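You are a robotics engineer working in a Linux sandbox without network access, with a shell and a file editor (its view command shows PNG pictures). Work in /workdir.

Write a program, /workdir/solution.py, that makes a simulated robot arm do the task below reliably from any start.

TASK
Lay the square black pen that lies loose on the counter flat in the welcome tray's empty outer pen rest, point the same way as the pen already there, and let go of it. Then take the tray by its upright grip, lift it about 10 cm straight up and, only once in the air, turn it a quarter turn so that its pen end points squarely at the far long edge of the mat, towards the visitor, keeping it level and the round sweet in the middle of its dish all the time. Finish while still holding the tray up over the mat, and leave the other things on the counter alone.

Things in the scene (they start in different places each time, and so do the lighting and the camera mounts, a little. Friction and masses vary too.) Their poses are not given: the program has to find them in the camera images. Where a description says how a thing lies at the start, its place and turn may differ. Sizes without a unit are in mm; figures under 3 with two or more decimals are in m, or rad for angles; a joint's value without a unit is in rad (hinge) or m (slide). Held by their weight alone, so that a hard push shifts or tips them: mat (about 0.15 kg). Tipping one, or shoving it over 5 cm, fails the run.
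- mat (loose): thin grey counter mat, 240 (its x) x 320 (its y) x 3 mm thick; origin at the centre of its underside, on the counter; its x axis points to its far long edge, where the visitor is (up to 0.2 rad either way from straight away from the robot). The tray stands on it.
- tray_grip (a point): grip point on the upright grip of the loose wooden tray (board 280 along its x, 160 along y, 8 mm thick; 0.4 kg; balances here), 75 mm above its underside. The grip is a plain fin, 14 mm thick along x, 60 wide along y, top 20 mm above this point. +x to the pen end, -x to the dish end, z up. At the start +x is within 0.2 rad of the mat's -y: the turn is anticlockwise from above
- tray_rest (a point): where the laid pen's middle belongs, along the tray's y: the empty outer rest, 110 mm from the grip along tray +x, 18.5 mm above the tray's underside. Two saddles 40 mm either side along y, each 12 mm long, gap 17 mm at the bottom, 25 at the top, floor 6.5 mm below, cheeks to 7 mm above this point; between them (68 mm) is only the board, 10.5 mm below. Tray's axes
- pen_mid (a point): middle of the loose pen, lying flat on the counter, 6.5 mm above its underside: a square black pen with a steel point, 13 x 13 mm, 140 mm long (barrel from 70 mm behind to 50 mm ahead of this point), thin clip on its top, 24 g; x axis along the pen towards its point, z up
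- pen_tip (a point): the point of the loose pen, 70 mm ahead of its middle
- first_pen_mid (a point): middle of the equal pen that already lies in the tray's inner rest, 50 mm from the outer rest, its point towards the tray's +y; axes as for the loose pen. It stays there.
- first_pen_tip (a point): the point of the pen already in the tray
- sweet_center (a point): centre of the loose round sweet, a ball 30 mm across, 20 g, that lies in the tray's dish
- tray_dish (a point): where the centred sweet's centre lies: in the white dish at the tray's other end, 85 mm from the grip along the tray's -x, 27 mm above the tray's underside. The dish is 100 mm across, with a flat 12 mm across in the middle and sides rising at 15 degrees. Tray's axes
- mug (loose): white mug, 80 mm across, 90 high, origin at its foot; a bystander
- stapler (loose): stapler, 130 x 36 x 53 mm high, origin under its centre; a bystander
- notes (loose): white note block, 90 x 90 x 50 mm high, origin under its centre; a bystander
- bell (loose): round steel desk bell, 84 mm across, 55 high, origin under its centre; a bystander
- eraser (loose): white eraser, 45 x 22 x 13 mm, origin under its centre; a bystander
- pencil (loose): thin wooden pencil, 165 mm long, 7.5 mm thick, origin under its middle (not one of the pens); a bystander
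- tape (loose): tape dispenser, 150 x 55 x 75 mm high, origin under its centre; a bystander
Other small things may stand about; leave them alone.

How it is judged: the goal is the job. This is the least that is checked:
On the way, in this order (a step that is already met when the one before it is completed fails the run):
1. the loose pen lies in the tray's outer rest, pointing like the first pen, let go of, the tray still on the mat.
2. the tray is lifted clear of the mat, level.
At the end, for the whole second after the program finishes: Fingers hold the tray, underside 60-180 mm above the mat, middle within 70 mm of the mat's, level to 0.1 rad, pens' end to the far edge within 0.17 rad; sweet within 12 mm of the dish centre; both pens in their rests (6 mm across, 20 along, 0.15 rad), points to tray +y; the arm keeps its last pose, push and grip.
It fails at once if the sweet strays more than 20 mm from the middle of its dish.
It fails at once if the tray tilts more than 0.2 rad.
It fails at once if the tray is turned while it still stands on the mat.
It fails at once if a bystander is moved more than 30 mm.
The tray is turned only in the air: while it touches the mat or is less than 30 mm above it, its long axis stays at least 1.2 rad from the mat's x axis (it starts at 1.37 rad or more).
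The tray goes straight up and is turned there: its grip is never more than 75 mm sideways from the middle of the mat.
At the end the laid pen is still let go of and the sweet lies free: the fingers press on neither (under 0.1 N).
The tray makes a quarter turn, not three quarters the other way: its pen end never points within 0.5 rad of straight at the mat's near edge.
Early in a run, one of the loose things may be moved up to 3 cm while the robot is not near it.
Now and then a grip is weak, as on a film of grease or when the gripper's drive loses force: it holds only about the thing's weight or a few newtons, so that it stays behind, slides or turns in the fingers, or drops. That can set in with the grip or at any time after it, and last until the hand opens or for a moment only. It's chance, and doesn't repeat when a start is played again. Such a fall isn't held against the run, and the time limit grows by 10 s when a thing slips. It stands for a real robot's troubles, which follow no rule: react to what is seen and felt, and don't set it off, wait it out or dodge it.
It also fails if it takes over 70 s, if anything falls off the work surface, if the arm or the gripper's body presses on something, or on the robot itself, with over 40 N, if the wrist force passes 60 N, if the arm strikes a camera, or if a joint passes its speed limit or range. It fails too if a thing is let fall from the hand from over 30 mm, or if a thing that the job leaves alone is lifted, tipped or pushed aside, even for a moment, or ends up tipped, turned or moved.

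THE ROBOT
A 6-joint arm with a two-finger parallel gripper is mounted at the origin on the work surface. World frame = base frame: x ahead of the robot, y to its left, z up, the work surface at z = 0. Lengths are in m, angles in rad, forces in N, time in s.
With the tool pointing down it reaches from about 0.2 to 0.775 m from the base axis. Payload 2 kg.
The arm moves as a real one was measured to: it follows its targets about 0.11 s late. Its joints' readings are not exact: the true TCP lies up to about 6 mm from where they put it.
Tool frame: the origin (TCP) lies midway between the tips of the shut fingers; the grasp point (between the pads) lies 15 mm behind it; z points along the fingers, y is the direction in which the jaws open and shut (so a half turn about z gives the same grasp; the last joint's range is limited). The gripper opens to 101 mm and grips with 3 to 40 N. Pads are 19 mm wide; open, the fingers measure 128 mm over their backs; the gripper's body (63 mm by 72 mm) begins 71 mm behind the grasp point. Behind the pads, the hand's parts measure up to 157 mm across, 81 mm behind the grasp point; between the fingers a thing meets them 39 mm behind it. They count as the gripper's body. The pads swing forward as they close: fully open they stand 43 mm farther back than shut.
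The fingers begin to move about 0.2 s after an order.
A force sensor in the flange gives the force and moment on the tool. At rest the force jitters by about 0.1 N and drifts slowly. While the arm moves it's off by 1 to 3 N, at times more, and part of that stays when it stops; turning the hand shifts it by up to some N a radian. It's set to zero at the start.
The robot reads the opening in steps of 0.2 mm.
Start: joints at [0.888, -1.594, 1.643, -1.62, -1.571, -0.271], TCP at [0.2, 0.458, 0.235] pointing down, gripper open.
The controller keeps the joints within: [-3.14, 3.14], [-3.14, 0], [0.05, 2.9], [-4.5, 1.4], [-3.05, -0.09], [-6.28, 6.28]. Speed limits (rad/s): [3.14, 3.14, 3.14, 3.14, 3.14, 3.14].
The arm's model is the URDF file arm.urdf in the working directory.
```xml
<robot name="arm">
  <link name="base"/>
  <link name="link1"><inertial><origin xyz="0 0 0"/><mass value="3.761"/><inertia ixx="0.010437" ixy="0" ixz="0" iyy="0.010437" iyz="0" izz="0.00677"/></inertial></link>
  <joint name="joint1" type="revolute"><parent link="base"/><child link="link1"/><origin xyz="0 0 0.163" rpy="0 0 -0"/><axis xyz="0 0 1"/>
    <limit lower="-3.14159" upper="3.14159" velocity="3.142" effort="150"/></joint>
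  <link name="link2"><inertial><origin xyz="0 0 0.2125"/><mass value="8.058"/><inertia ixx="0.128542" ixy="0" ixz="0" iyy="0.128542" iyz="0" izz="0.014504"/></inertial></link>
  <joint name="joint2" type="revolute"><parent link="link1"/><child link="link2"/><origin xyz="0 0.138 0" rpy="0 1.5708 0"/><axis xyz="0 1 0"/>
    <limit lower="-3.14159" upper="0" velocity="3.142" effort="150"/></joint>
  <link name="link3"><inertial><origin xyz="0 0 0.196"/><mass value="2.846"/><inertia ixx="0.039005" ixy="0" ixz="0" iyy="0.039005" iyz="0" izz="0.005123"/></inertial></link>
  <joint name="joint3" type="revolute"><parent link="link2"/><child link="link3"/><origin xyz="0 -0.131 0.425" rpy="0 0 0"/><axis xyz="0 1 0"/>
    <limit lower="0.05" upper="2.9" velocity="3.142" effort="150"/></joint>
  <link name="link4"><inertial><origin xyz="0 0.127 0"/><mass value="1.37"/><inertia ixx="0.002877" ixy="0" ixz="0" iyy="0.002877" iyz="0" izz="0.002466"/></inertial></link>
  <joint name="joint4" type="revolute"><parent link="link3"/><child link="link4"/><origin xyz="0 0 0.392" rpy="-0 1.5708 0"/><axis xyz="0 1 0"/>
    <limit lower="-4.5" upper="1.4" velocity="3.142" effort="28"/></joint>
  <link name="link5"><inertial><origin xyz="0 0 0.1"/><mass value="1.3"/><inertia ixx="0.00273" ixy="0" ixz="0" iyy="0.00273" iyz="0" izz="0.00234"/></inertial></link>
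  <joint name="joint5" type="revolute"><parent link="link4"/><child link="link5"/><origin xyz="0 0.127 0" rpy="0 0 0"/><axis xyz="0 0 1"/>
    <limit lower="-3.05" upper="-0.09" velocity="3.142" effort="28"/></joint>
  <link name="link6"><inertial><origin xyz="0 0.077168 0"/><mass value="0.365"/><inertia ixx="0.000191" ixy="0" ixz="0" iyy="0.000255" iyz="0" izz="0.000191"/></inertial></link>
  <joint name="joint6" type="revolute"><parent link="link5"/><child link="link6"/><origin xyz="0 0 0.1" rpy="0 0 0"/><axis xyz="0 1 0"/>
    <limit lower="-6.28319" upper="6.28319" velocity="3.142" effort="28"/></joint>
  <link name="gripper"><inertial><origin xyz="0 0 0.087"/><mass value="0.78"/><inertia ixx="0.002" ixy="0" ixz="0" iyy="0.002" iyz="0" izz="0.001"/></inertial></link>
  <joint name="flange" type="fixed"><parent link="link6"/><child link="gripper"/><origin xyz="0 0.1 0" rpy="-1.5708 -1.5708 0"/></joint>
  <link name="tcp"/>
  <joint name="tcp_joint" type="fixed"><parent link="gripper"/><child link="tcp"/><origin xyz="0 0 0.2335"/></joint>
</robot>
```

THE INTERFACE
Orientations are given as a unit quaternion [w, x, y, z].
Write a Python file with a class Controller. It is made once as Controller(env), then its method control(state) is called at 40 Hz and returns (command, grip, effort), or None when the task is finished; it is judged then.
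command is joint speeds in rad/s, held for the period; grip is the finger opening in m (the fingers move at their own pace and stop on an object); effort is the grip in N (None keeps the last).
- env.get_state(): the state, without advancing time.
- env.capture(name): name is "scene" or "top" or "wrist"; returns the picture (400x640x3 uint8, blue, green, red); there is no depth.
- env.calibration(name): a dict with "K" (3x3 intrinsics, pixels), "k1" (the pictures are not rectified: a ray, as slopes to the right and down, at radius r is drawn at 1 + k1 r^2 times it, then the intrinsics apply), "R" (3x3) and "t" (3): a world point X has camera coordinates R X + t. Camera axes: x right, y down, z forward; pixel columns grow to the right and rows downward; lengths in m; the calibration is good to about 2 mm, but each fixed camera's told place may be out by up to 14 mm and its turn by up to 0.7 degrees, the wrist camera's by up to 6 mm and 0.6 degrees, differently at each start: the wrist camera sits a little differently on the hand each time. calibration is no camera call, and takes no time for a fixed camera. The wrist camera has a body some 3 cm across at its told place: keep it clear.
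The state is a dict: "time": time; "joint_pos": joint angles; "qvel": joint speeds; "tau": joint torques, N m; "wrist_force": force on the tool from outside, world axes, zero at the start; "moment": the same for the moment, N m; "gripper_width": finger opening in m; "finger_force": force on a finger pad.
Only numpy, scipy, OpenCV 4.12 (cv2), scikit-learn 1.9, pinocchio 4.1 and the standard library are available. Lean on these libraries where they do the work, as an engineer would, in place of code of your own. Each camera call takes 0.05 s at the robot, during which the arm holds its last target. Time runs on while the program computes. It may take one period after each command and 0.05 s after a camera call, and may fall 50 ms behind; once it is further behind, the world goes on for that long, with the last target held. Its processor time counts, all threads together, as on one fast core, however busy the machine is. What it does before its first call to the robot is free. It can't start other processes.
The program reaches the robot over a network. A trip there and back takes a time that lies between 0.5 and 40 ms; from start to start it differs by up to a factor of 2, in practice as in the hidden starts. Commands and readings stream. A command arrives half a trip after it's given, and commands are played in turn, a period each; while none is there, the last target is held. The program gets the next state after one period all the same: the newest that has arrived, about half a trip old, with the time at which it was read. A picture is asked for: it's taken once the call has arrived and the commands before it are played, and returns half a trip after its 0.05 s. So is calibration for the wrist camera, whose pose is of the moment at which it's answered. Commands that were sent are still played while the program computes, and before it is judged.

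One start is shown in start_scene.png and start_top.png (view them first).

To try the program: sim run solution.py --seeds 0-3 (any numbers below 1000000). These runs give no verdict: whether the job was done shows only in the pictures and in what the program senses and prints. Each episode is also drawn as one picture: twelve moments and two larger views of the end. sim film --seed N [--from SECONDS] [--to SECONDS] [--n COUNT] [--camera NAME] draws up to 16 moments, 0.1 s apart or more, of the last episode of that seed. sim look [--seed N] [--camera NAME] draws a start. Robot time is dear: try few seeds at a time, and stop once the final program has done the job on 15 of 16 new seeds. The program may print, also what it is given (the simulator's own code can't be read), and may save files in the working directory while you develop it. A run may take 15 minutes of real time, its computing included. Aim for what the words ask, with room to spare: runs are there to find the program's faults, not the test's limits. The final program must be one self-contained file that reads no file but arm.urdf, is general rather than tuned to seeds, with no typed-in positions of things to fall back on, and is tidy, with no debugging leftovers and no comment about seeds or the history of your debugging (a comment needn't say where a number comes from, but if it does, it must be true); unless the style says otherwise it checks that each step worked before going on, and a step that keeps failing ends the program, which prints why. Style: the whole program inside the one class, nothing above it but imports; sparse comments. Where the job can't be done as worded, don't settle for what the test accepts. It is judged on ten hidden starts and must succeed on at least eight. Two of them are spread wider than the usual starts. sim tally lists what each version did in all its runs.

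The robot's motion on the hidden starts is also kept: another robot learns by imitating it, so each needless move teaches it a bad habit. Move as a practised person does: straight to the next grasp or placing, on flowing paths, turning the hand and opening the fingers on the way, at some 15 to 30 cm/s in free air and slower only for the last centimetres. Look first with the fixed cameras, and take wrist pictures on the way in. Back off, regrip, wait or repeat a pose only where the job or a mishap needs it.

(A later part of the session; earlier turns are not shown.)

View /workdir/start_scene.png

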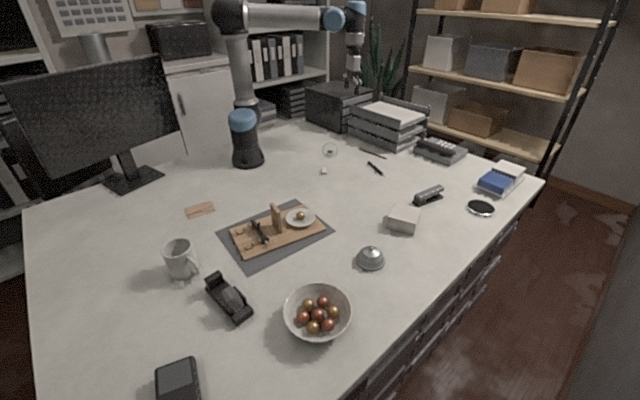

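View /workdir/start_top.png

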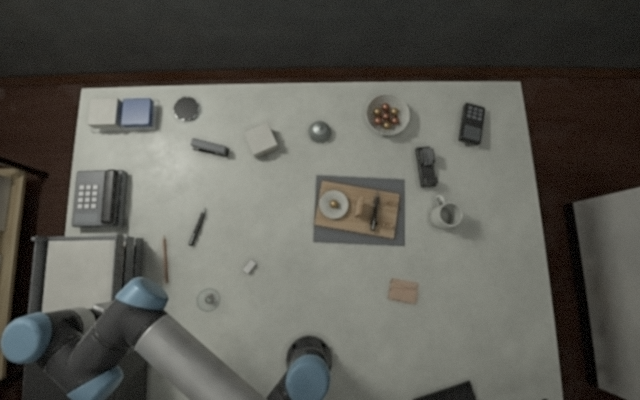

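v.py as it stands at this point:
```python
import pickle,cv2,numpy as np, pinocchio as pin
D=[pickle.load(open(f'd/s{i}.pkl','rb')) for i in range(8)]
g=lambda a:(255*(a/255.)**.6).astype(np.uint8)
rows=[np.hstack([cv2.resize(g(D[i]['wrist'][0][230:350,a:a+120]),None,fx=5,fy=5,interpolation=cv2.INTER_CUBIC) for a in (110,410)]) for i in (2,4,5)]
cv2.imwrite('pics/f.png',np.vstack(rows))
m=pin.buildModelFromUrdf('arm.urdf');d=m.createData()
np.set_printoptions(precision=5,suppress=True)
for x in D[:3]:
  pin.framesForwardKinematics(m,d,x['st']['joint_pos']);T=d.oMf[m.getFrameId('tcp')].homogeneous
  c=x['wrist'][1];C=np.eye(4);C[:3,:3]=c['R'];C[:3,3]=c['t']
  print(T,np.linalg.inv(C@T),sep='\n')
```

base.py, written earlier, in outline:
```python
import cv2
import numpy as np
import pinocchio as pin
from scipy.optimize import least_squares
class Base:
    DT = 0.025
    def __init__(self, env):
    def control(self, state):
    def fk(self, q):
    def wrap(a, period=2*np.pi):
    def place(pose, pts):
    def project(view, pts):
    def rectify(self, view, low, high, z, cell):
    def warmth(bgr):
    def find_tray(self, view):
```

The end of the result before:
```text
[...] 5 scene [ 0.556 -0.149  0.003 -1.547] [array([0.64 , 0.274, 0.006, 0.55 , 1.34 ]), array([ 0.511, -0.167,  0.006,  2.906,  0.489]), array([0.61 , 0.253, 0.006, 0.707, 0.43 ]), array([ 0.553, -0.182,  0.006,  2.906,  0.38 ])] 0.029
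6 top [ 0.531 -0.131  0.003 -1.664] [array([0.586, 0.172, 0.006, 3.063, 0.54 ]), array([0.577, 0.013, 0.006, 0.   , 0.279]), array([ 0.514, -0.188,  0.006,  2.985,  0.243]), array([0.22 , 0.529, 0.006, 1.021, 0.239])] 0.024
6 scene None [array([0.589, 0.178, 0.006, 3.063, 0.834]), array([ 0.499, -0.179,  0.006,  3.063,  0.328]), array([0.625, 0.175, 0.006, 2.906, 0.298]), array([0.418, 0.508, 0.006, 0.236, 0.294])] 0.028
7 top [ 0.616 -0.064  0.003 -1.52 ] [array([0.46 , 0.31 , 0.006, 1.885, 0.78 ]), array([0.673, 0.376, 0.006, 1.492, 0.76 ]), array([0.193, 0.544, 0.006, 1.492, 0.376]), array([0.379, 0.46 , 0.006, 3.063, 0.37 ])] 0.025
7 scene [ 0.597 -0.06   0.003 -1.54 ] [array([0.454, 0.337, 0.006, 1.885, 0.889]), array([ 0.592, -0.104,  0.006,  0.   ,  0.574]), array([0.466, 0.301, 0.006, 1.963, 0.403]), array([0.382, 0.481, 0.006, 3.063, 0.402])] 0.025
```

```bash
cd /workdir; cat base.py > probe2.py; cat >> probe2.py <<'E'
import pickle,time
class Controller(Base):
    def ik(s,p):
        T=pin.SE3(pin.rpy.rpyToMatrix(np.pi,0,float(p[3])),p[:3]);q=s.q.copy()
        for _ in range(3):
            e=pin.log6(s.fk(q).actInv(T)).vector
            q+=np.linalg.solve(pin.computeFrameJacobian(s.model,s.data,q,s.tcp),e)
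        return q
    def step(s,p):
        q=s.ik(p);v=(q-s.q)/s.DT;s.q=q;s.p=p.copy()
        s.log.append((s.state,q,p.copy(),s.grip))
        yield v,s.grip,s.eff
    def go(s,g,T,snaps=()):
        a=s.p.copy();n=int(T/s.DT)
        for i in range(1,n+1):
            u=i/n;yield from s.step(a+(g-a)*u**3*(10-15*u+6*u*u))
            if i in [int(k*n) for k in snaps]: s.snap('mov')
    def snap(s,tag):
        a=s.env.get_state();im=s.env.capture('wrist');b=s.env.get_state();c=s.env.calibration('wrist')
        s.pics.append(dict(c,image=im,tag=tag,a=a,b=b,c=s.env.get_state(),n=len(s.log)))
    def run(s):
        s.log=[];s.pics=[];s.grip=.101;s.eff=15
        s.q=np.array(s.state['joint_pos']);T=s.fk(s.q);s.p=np.r_[T.translation,np.arctan2(T.rotation[1,0],T.rotation[0,0])]
        top=dict(s.env.calibration('top'),image=s.env.capture('top'))
        scene=dict(s.env.calibration('scene'),image=s.env.capture('scene'));s.snap('start')
        tray=s.find_tray(top);pen=s.find_pens(top,np.array([.1,-.65]),(.8,.65))[0]
        yaw=s.p[3]+s.wrap(pen[3]-s.p[3],np.pi);s.grip=.036
        yield from s.go(np.r_[pen[:2],.12,yaw],2,(.5,.7,.85))
        for z in (.12,.07,.03):
            g=np.r_[pen[:2],z,yaw];yield from s.go(g,.6);yield from s.go(g,.3);s.snap('pen')
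        rest=s.place(tray,[.11,0,0]);yaw=yaw+s.wrap(tray[3]+np.pi/2-yaw,np.pi)
        s.grip=.013
        yield from s.go(np.r_[pen[:2],.16,s.p[3]],.9)
        yield from s.go(np.r_[rest[:2],.15,yaw],2.6,(.5,.65,.8))
        for z in (.15,.10,.06):
            g=np.r_[rest[:2],z,yaw];yield from s.go(g,.6);yield from s.go(g,.3);s.snap('rest')
        s.grip=.04
        yield from s.go(np.r_[rest[:2],.13,yaw],.7)
        g=np.r_[tray[:2],.13,yaw];yield from s.go(g,.9);yield from s.go(g,.3);s.snap('fin')
        pickle.dump(dict(top=top,scene=scene,pics=s.pics,log=s.log,tray=tray,pen=pen),open('/workdir/d/m_%d.pkl'%(pen[0]*1000),'wb'));print(pen)
E
sim run probe2.py --seeds 4-7; ls d
cat > v.py <<'E'
import pickle,cv2,numpy as np,glob
for k,f in enumerate(sorted(glob.glob('d/m_*'))):
    P=pickle.load(open(f,'rb'))['pics'];I=[p['image'] for p in P[1:]];I.pop(2)
    cv2.imwrite(f'pics/m{k}.png',np.vstack([np.hstack(I[3*r:3*r+3]) for r in range(4)]))
    print([(p['a']['time'],p['b']['time'],p['c']['time']) for p in P])
E
python v.py
```

View /workdir/pics/m0.png

View /workdir/pics/m3.png

```text
seed 4: ran (14.57 s)
  peaks (forces smoothed over 0.04 s; joint_speed as a share of its limit): {'wrist_N': 3.34, 'joint_speed': 0.57}
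  printed:
    [0.48100001 0.42700002 0.0065     1.64933614 0.65149343]
seed 5: ran (14.57 s)
  peaks (forces smoothed over 0.04 s; joint_speed as a share of its limit): {'wrist_N': 3.19, 'joint_speed': 0.22}
  printed:
    [0.64000002 0.27699999 0.0065     0.54977871 0.77967381]
seed 6: ran (14.57 s)
  peaks (forces smoothed over 0.04 s; joint_speed as a share of its limit): {'wrist_N': 3.21, 'joint_speed': 0.26}
  printed:
    [0.586      0.17200003 0.0065     3.06305284 0.54028177]
seed 7: ran (14.57 s)
  peaks (forces smoothed over 0.04 s; joint_speed as a share of its limit): {'wrist_N': 2.56, 'joint_speed': 0.5}
  printed:
    [0.46000001 0.31000004 0.0065     1.88495559 0.78035241]
seed 4 drawn, picture: /workdir/pics/film_12_4.png
seed 5 drawn, picture: /workdir/pics/film_12_5.png
seed 6 drawn, picture: /workdir/pics/film_12_6.png
seed 7 drawn, picture: /workdir/pics/film_12_7.png
4 run
m_460.pkl
m_481.pkl
m_586.pkl
m_640.pkl
s0.pkl
s1.pkl
s2.pkl
s3.pkl
s4.pkl
s5.pkl
s6.pkl
s7.pkl
[(0.1, 0.15, 0.15), (1.15, 1.2, 1.2), (1.6, 1.65, 1.65), (1.95, 2.0083, 2.0083), (3.1583, 3.2083, 3.2083), (4.0583, 4.1083, 4.1083), (4.9583, 5.0083, 5.0083), (7.2083, 7.2583, 7.2583), (7.6333, 7.6833, 7.6833), (8.0833, 8.1333, 8.1333), (9.5083, 9.5583, 9.5583), (10.4083, 10.4667, 10.4667), (11.3167, 11.3667, 11.3667), (13.2167, 13.2667, 13.2667)]
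[(0.1, 0.15, 0.15), (1.15, 1.2, 1.2), (1.6, 1.6583, 1.6583), (1.9583, 2.0083, 2.0083), (3.1583, 3.2083, 3.2083), (4.0583, 4.1083, 4.1083), (4.9583, 5.0083, 5.0083), (7.2083, 7.2583, 7.2583), (7.6333, 7.6833, 7.6833), (8.0833, 8.1417, 8.1417), (9.5167, 9.5667, 9.5667), (10.4167, 10.4667, 10.4667), (11.3167, 11.3667, 11.3667), (13.2167, 13.2667, 13.2667)]
[(0.1, 0.15, 0.15), (1.15, 1.2, 1.2), (1.6, 1.65, 1.6583), (1.9583, 2.0083, 2.0083), (3.1583, 3.2083, 3.2083), (4.0583, 4.1083, 4.1083), (4.9583, 5.0083, 5.0083), (7.2083, 7.2583, 7.2583), (7.6333, 7.6833, 7.6833), (8.0833, 8.1333, 8.1333), (9.5083, 9.5667, 9.5667), (10.4167, 10.4667, 10.4667), (11.3167, 11.3667, 11.3667), (13.2167, 13.2667, 13.2667)]
[(0.1, 0.15, 0.15), (1.15, 1.2, 1.2), (1.6, 1.65, 1.6583), (1.9583, 2.0083, 2.0083), (3.1583, 3.2083, 3.2083), (4.0583, 4.1083, 4.1083), (4.9583, 5.0083, 5.0083), (7.2083, 7.2583, 7.2583), (7.6333, 7.6833, 7.6833), (8.0833, 8.1333, 8.1417), (9.5167, 9.5667, 9.5667), (10.4167, 10.4667, 10.4667), (11.3167, 11.3667, 11.3667), (13.2167, 13.2667, 13.2667)]
```

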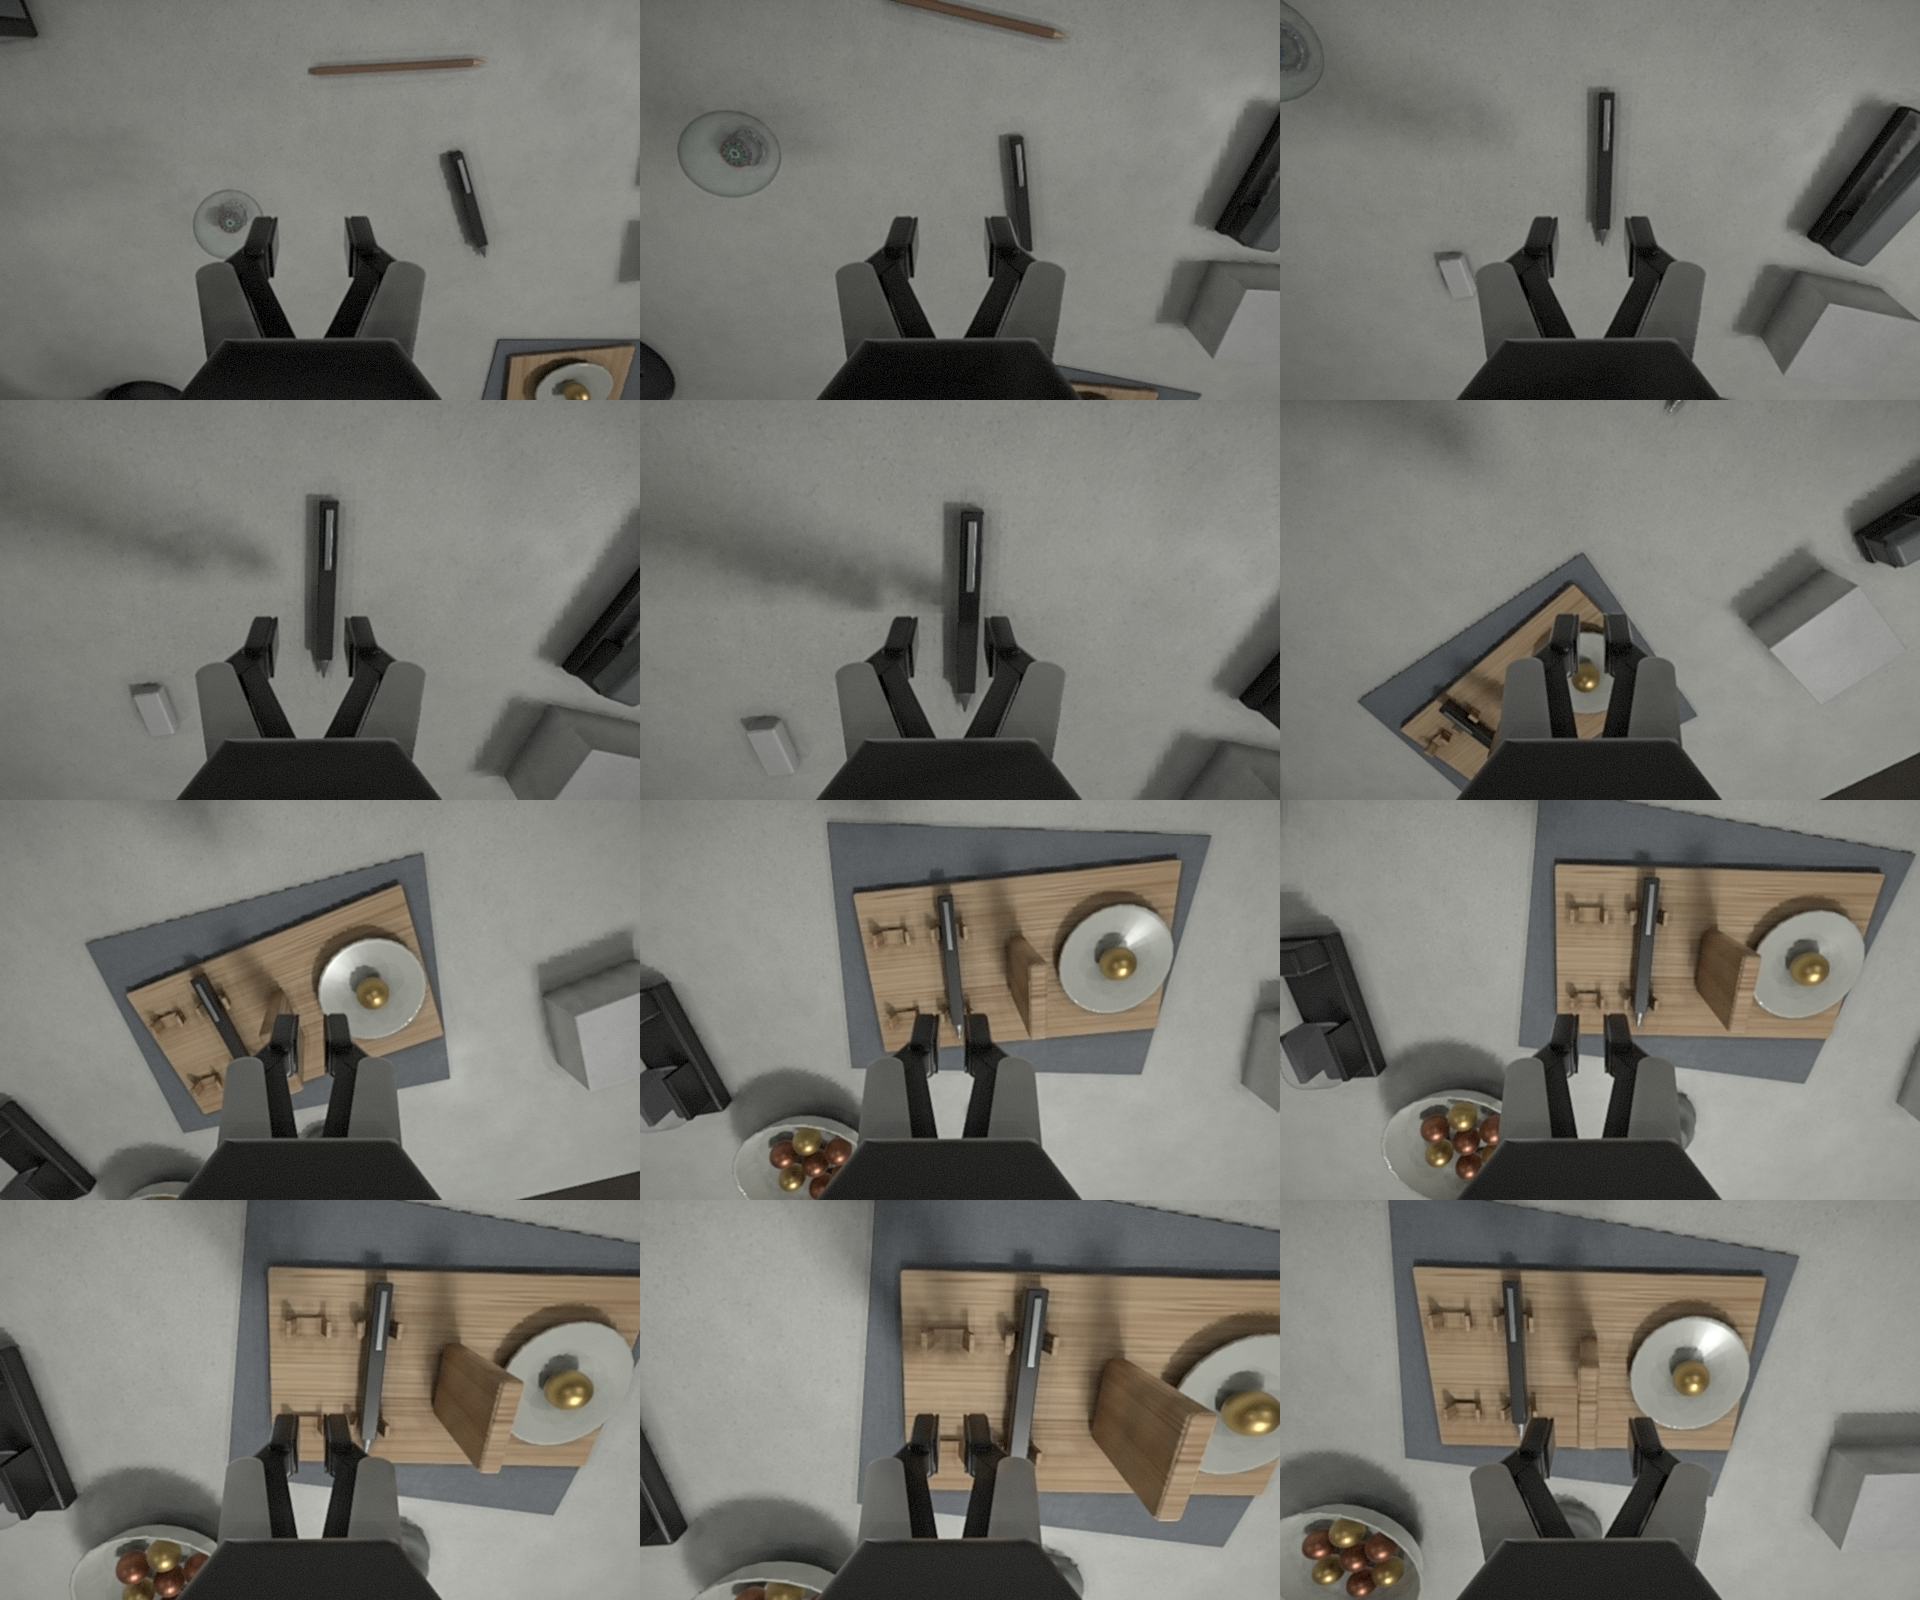

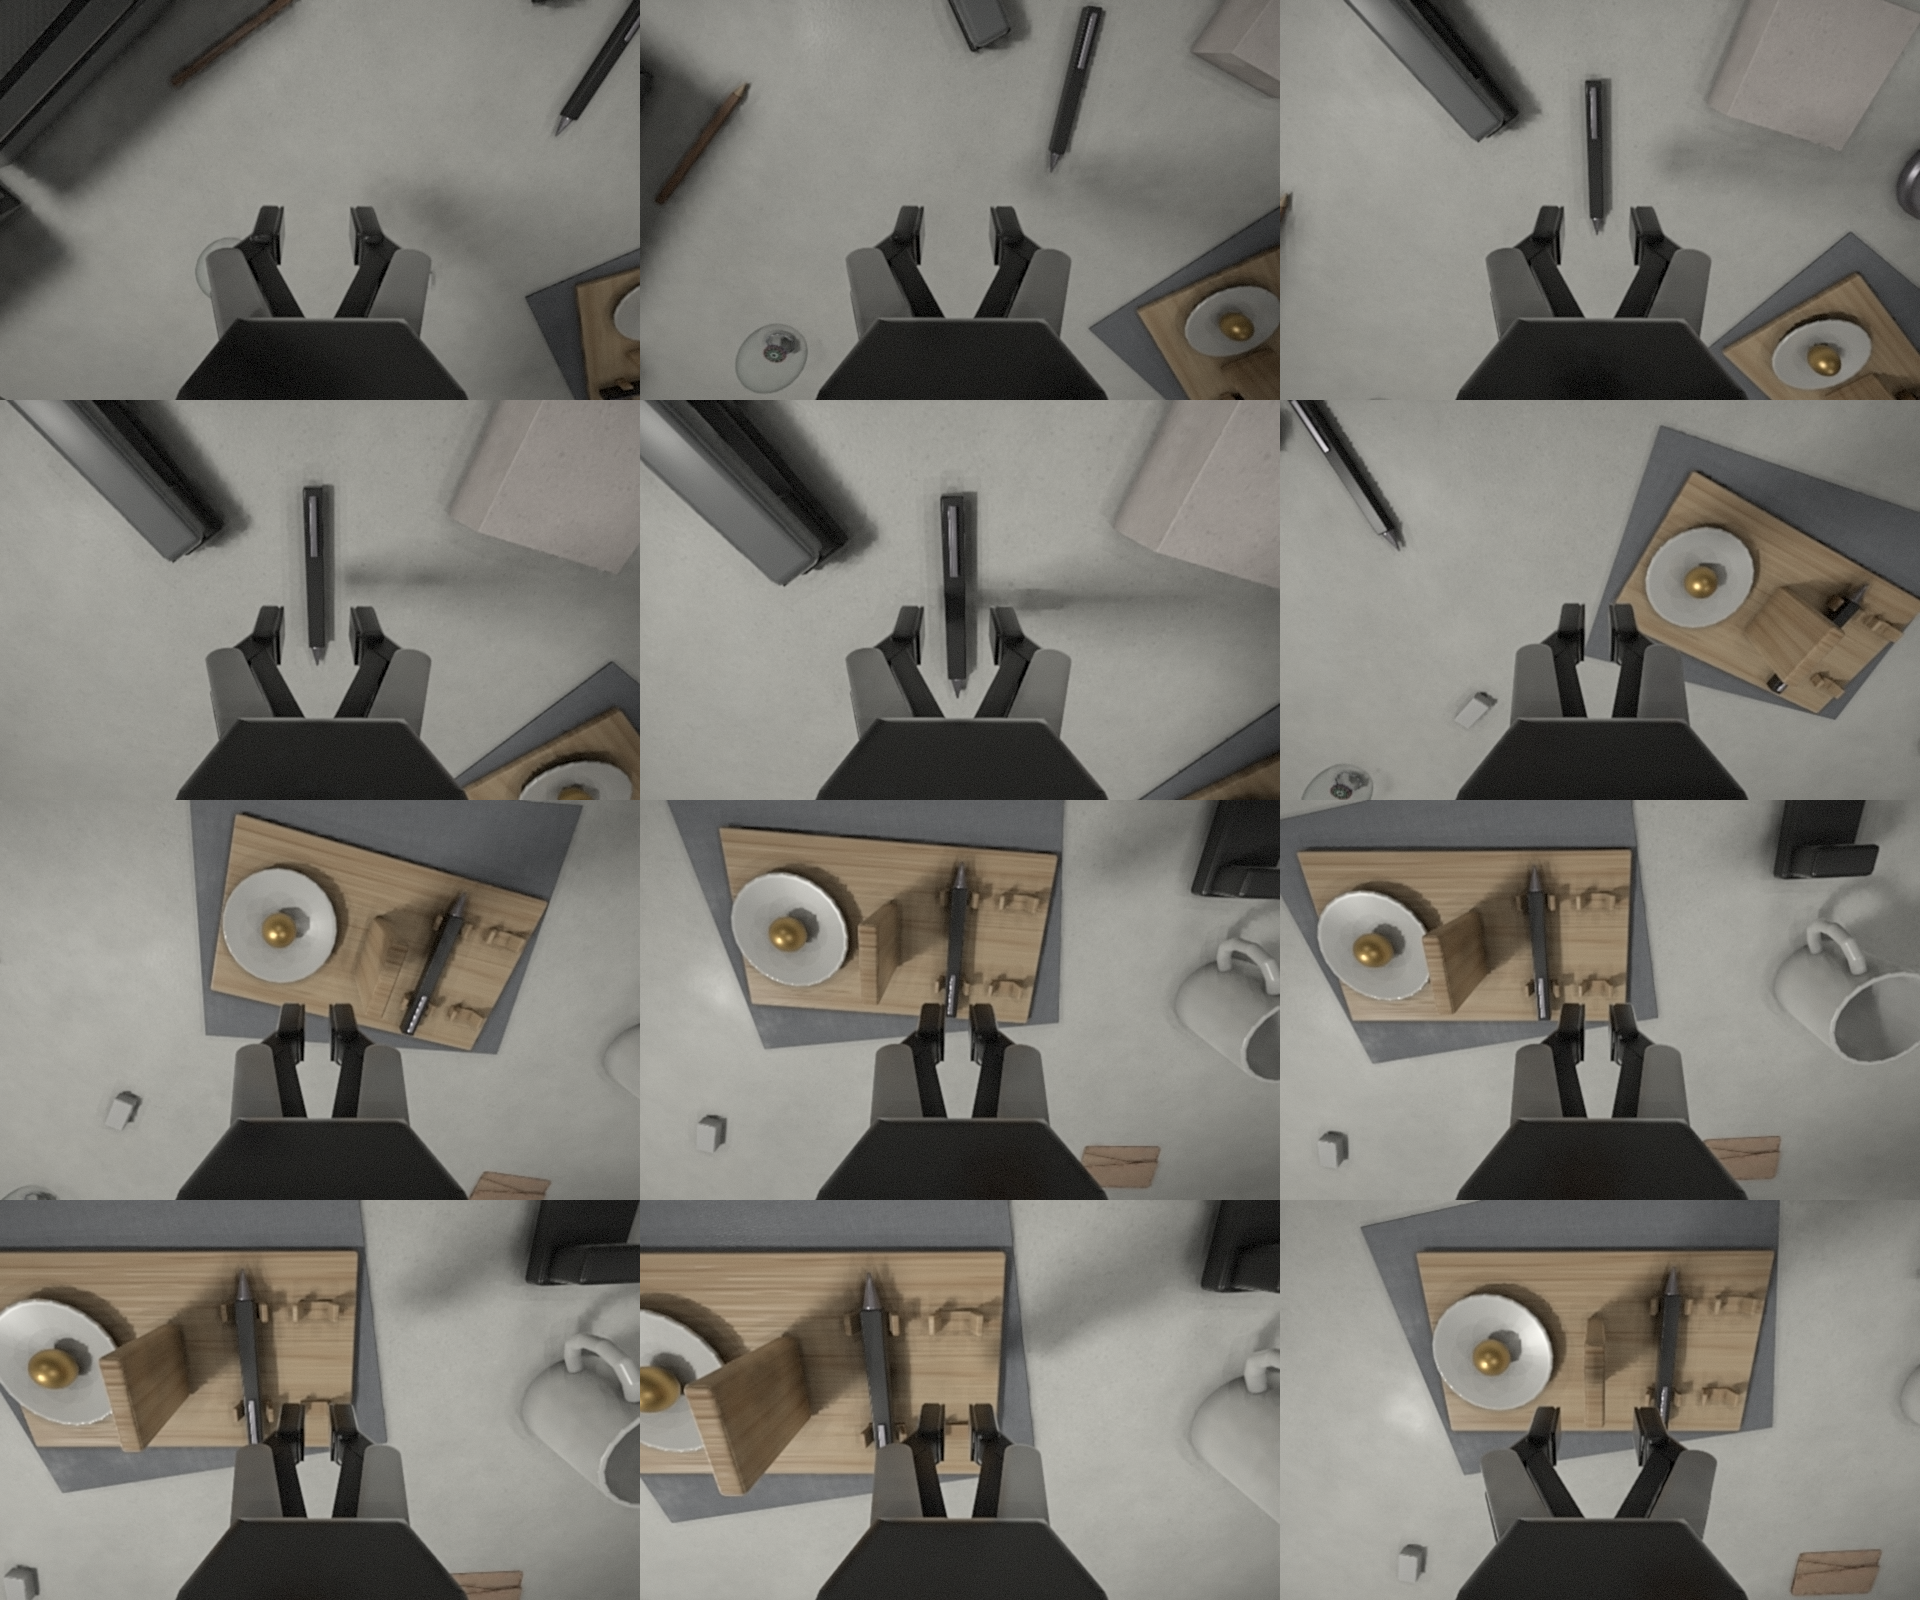

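```bash
cd /workdir; cat > t2.py <<'E'
from base import *
import pickle,time,glob,itertools
np.set_printoptions(precision=1,suppress=True,linewidth=150)
class B(Base):
    def run(s):pass
    @staticmethod
    def box(*spans): return np.array(list(itertools.product(*spans)),float)
    def outline(self, view, pose, corners, step):
        uv=self.project(view,self.place(pose,corners)).astype(np.float32)
        ring=corners[cv2.convexHull(uv,returnPoints=False).ravel()]
        pts,tang=[],[]
        for a,b in zip(ring,np.roll(ring,-1,0)):
            L=np.linalg.norm(b-a);n=max(1,int(L/step))
            pts.append(a+np.outer((np.arange(n)+.5)/n,b-a));tang.append(np.tile((b-a)/L,(n,1)))
        return np.vstack(pts),np.vstack(tang)
    def fit(self,view,channel,parts,pose,spread,reaches,step):
        start=pose=np.array(pose,float)
        for reach in reaches:
            o=[self.outline(view,pose,c,step) for c,_ in parts]
            pts=np.vstack([p for p,_ in o]);tang=np.vstack([t*sg for (_,t),(_,sg) in zip(o,parts)])
            seen=lambda p,x=pts:self.project(view,self.place(p,x))
            uv=seen(pose);d=seen(pose,pts+1e-4*tang)-uv
            nrm=np.c_[d[:,1],-d[:,0]]/np.linalg.norm(d,axis=1,keepdims=True)
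            k=np.arange(-reach-1.5,reach+2,.5)
            prof=cv2.remap(channel,(uv[:,None]+k[:,None]*nrm[:,None]).astype(np.float32),None,cv2.INTER_LINEAR,borderValue=np.nan)
            g=np.nan_to_num(prof[:,4:]-prof[:,:-4]);i=g[:,1:-1].argmax(1)+1;r=np.arange(len(g))
            a,b,c=g[r,i-1],g[r,i],g[r,i+1]
            off=k[i+2]+.5*np.clip(.5*(a-c)/np.minimum(a-2*b+c,-1e-6),-1,1)
            ok=b>.3*np.percentile(b,75)
            res=lambda p:((seen(p)-uv)*nrm).sum(1)-off
            J=np.stack([(res(pose+1e-5*e)+off)/1e-5 for e in np.eye(4)],1)
            dx=np.zeros(4);W=np.diag(1/np.square(spread))
            for sc in np.geomspace(reach,max(reach/8,.5),8):
                w=ok/(1+((J@dx-off)/sc)**2)**2
                dx=np.linalg.solve(J.T*w@J+W,J.T*w@off+W@(start-pose))
            pose=pose+dx
        good=ok&(abs(res(pose))<1.2)
        self.dbg=(seen(pose),uv+off[:,None]*nrm,good)
        return pose,good.mean()
b=B(None)
def draw(im,s=2):
    for p,q,g in zip(*b.dbg):
        cv2.circle(im,tuple(((p+.5)*s-.5).round().astype(int)),1,(0,255,0) if g else (0,0,255),-1)
big=lambda v:cv2.resize(v['image'],None,fx=2,fy=2,interpolation=cv2.INTER_CUBIC)
gray=lambda v:np.sqrt(cv2.GaussianBlur(v['image'].astype(np.float32).mean(2),(0,0),.7))
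chroma=lambda v:cv2.GaussianBlur(v['image'][...,2].astype(np.float32)-v['image'][...,0],(0,0),1)
def back(w): return .055*(.9983-np.sqrt(1-((w/2+.0032)/.055)**2))
def hand(v,q,w):
    T=b.fk(q);M=pin.SE3(np.array(v['R']),np.array(v['t']))*T
    hv=dict(v,R=M.rotation,t=M.translation);z=-back(w)
    parts=[(b.box((-.0095,.0095),(s*w/2,s*(w/2+.0115)),(z,z-.018)),1) for s in (1,-1)]
    return b.fit(hv,gray(v),parts,np.zeros(4),(.01,.01,.01,.01),(16,6,3),.0015)
if __name__=='__main__':
  ims=[]
  for i in range(8):
    d=pickle.load(open(f'd/s{i}.pkl','rb'));v=dict(d['wrist'][1],image=d['wrist'][0])
    p,g=hand(v,d['st']['joint_pos'],.1009);print(i,p*1e3,g);im=big(v);draw(im);ims.append(im[460:700,200:1080])
  for f in sorted(glob.glob('d/m_*')):
    D=pickle.load(open(f,'rb'));print(f)
    for v in D['pics']:
      if v['tag'] in('start','pen','rest'):
        p,g=hand(v,v['c']['joint_pos'],v['c']['gripper_width']);print(v['tag'],v['c']['gripper_width'],p*1e3,g)
        if v is D['pics'][4]: im=big(v);draw(im);ims.append(im[360:600,200:1080])
  cv2.imwrite('pics/f.png',np.hstack([np.vstack(ims[:6]),np.vstack(ims[6:])]))
E
python t2.py
```

View /workdir/pics/f.png

```text
0 [-2.1  0.3 -6.2 -4.8] 0.575
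1 [-1.3 -5.4 -5.  -6.1] 0.6583333333333333
2 [-3.4 -0.6 -3.4  5.7] 0.6666666666666666
3 [ 1.6 -1.5 -6.3 -2.7] 0.6583333333333333
4 [ 1.2 -1.3  0.9 -3.3] 0.5666666666666667
5 [ 4.5  0.1 -0.8  6.7] 0.5666666666666667
6 [ 1.3  0.4 -8.1 -4. ] 0.5916666666666667
7 [ 0.8 -3.1 -5.2 -6.2] 0.6666666666666666
d/m_460.pkl
start 0.100905 [ 0.8 -3.1 -5.2 -6.1] 0.6774193548387096
pen 0.036022 [ 2.2 -3.1 -8.9 -3.2] 0.49166666666666664
pen 0.036022 [ 2.2 -3.1 -8.5 -2.6] 0.5333333333333333
pen 0.036022 [ 2.3 -3.2 -9.2 -4.6] 0.5166666666666667
rest 0.013019999999999999 [  3.9  -3.  -12.7   0.1] 0.55
rest 0.013019999999999999 [  3.7  -3.1 -12.   -2.8] 0.49166666666666664
rest 0.013019999999999999 [  5.1  -3.  -15.4   1. ] 0.5916666666666667
d/m_481.pkl
start 0.100905 [ 1.2 -1.3  0.9 -3.6] 0.5725806451612904
pen 0.036022 [ 2.8 -1.5 -3.3 -3.1] 0.4083333333333333
pen 0.036022 [ 2.7 -1.5 -2.9 -2.9] 0.525
pen 0.036022 [ 4.3 -2.1 -6.  -6.1] 0.44166666666666665
rest 0.013019999999999999 [ 3.8 -1.5 -5.5 -0.6] 0.5916666666666667
rest 0.013019999999999999 [ 4.5 -1.5 -6.7 -2.6] 0.5916666666666667
rest 0.013019999999999999 [ 5.7 -1.5 -9.3 -0.3] 0.6583333333333333
d/m_586.pkl
start 0.100905 [ 1.3  0.4 -8.1 -3.9] 0.6048387096774194
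pen 0.036022 [  2.8   0.1 -11.9  -1.9] 0.5
pen 0.036022 [  2.8   0.1 -11.8  -2.5] 0.5333333333333333
pen 0.036022 [  2.7   0.1 -11.8  -2.7] 0.5
rest 0.013019999999999999 [  4.5  -0.1 -15.3   2.3] 0.5416666666666666
rest 0.013019999999999999 [  4.3  -0.1 -14.9   2.2] 0.525
rest 0.013019999999999999 [  5.   -0.1 -16.4   0.2] 0.55
d/m_640.pkl
start 0.100905 [ 4.5  0.1 -0.8  6.8] 0.5725806451612904
pen 0.036022 [ 6.  -0.1 -4.3  2.2] 0.475
pen 0.036022 [ 6.1 -0.1 -4.4  1.9] 0.5333333333333333
pen 0.036022 [ 6.  -0.1 -4.6  4.9] 0.475
rest 0.013019999999999999 [ 7.1 -0.2 -6.8  6.8] 0.5166666666666667
rest 0.013019999999999999 [ 6.9 -0.3 -6.5  8.5] 0.5333333333333333
rest 0.013019999999999999 [ 7.7 -0.2 -8.1  4.9] 0.5666666666666667
```

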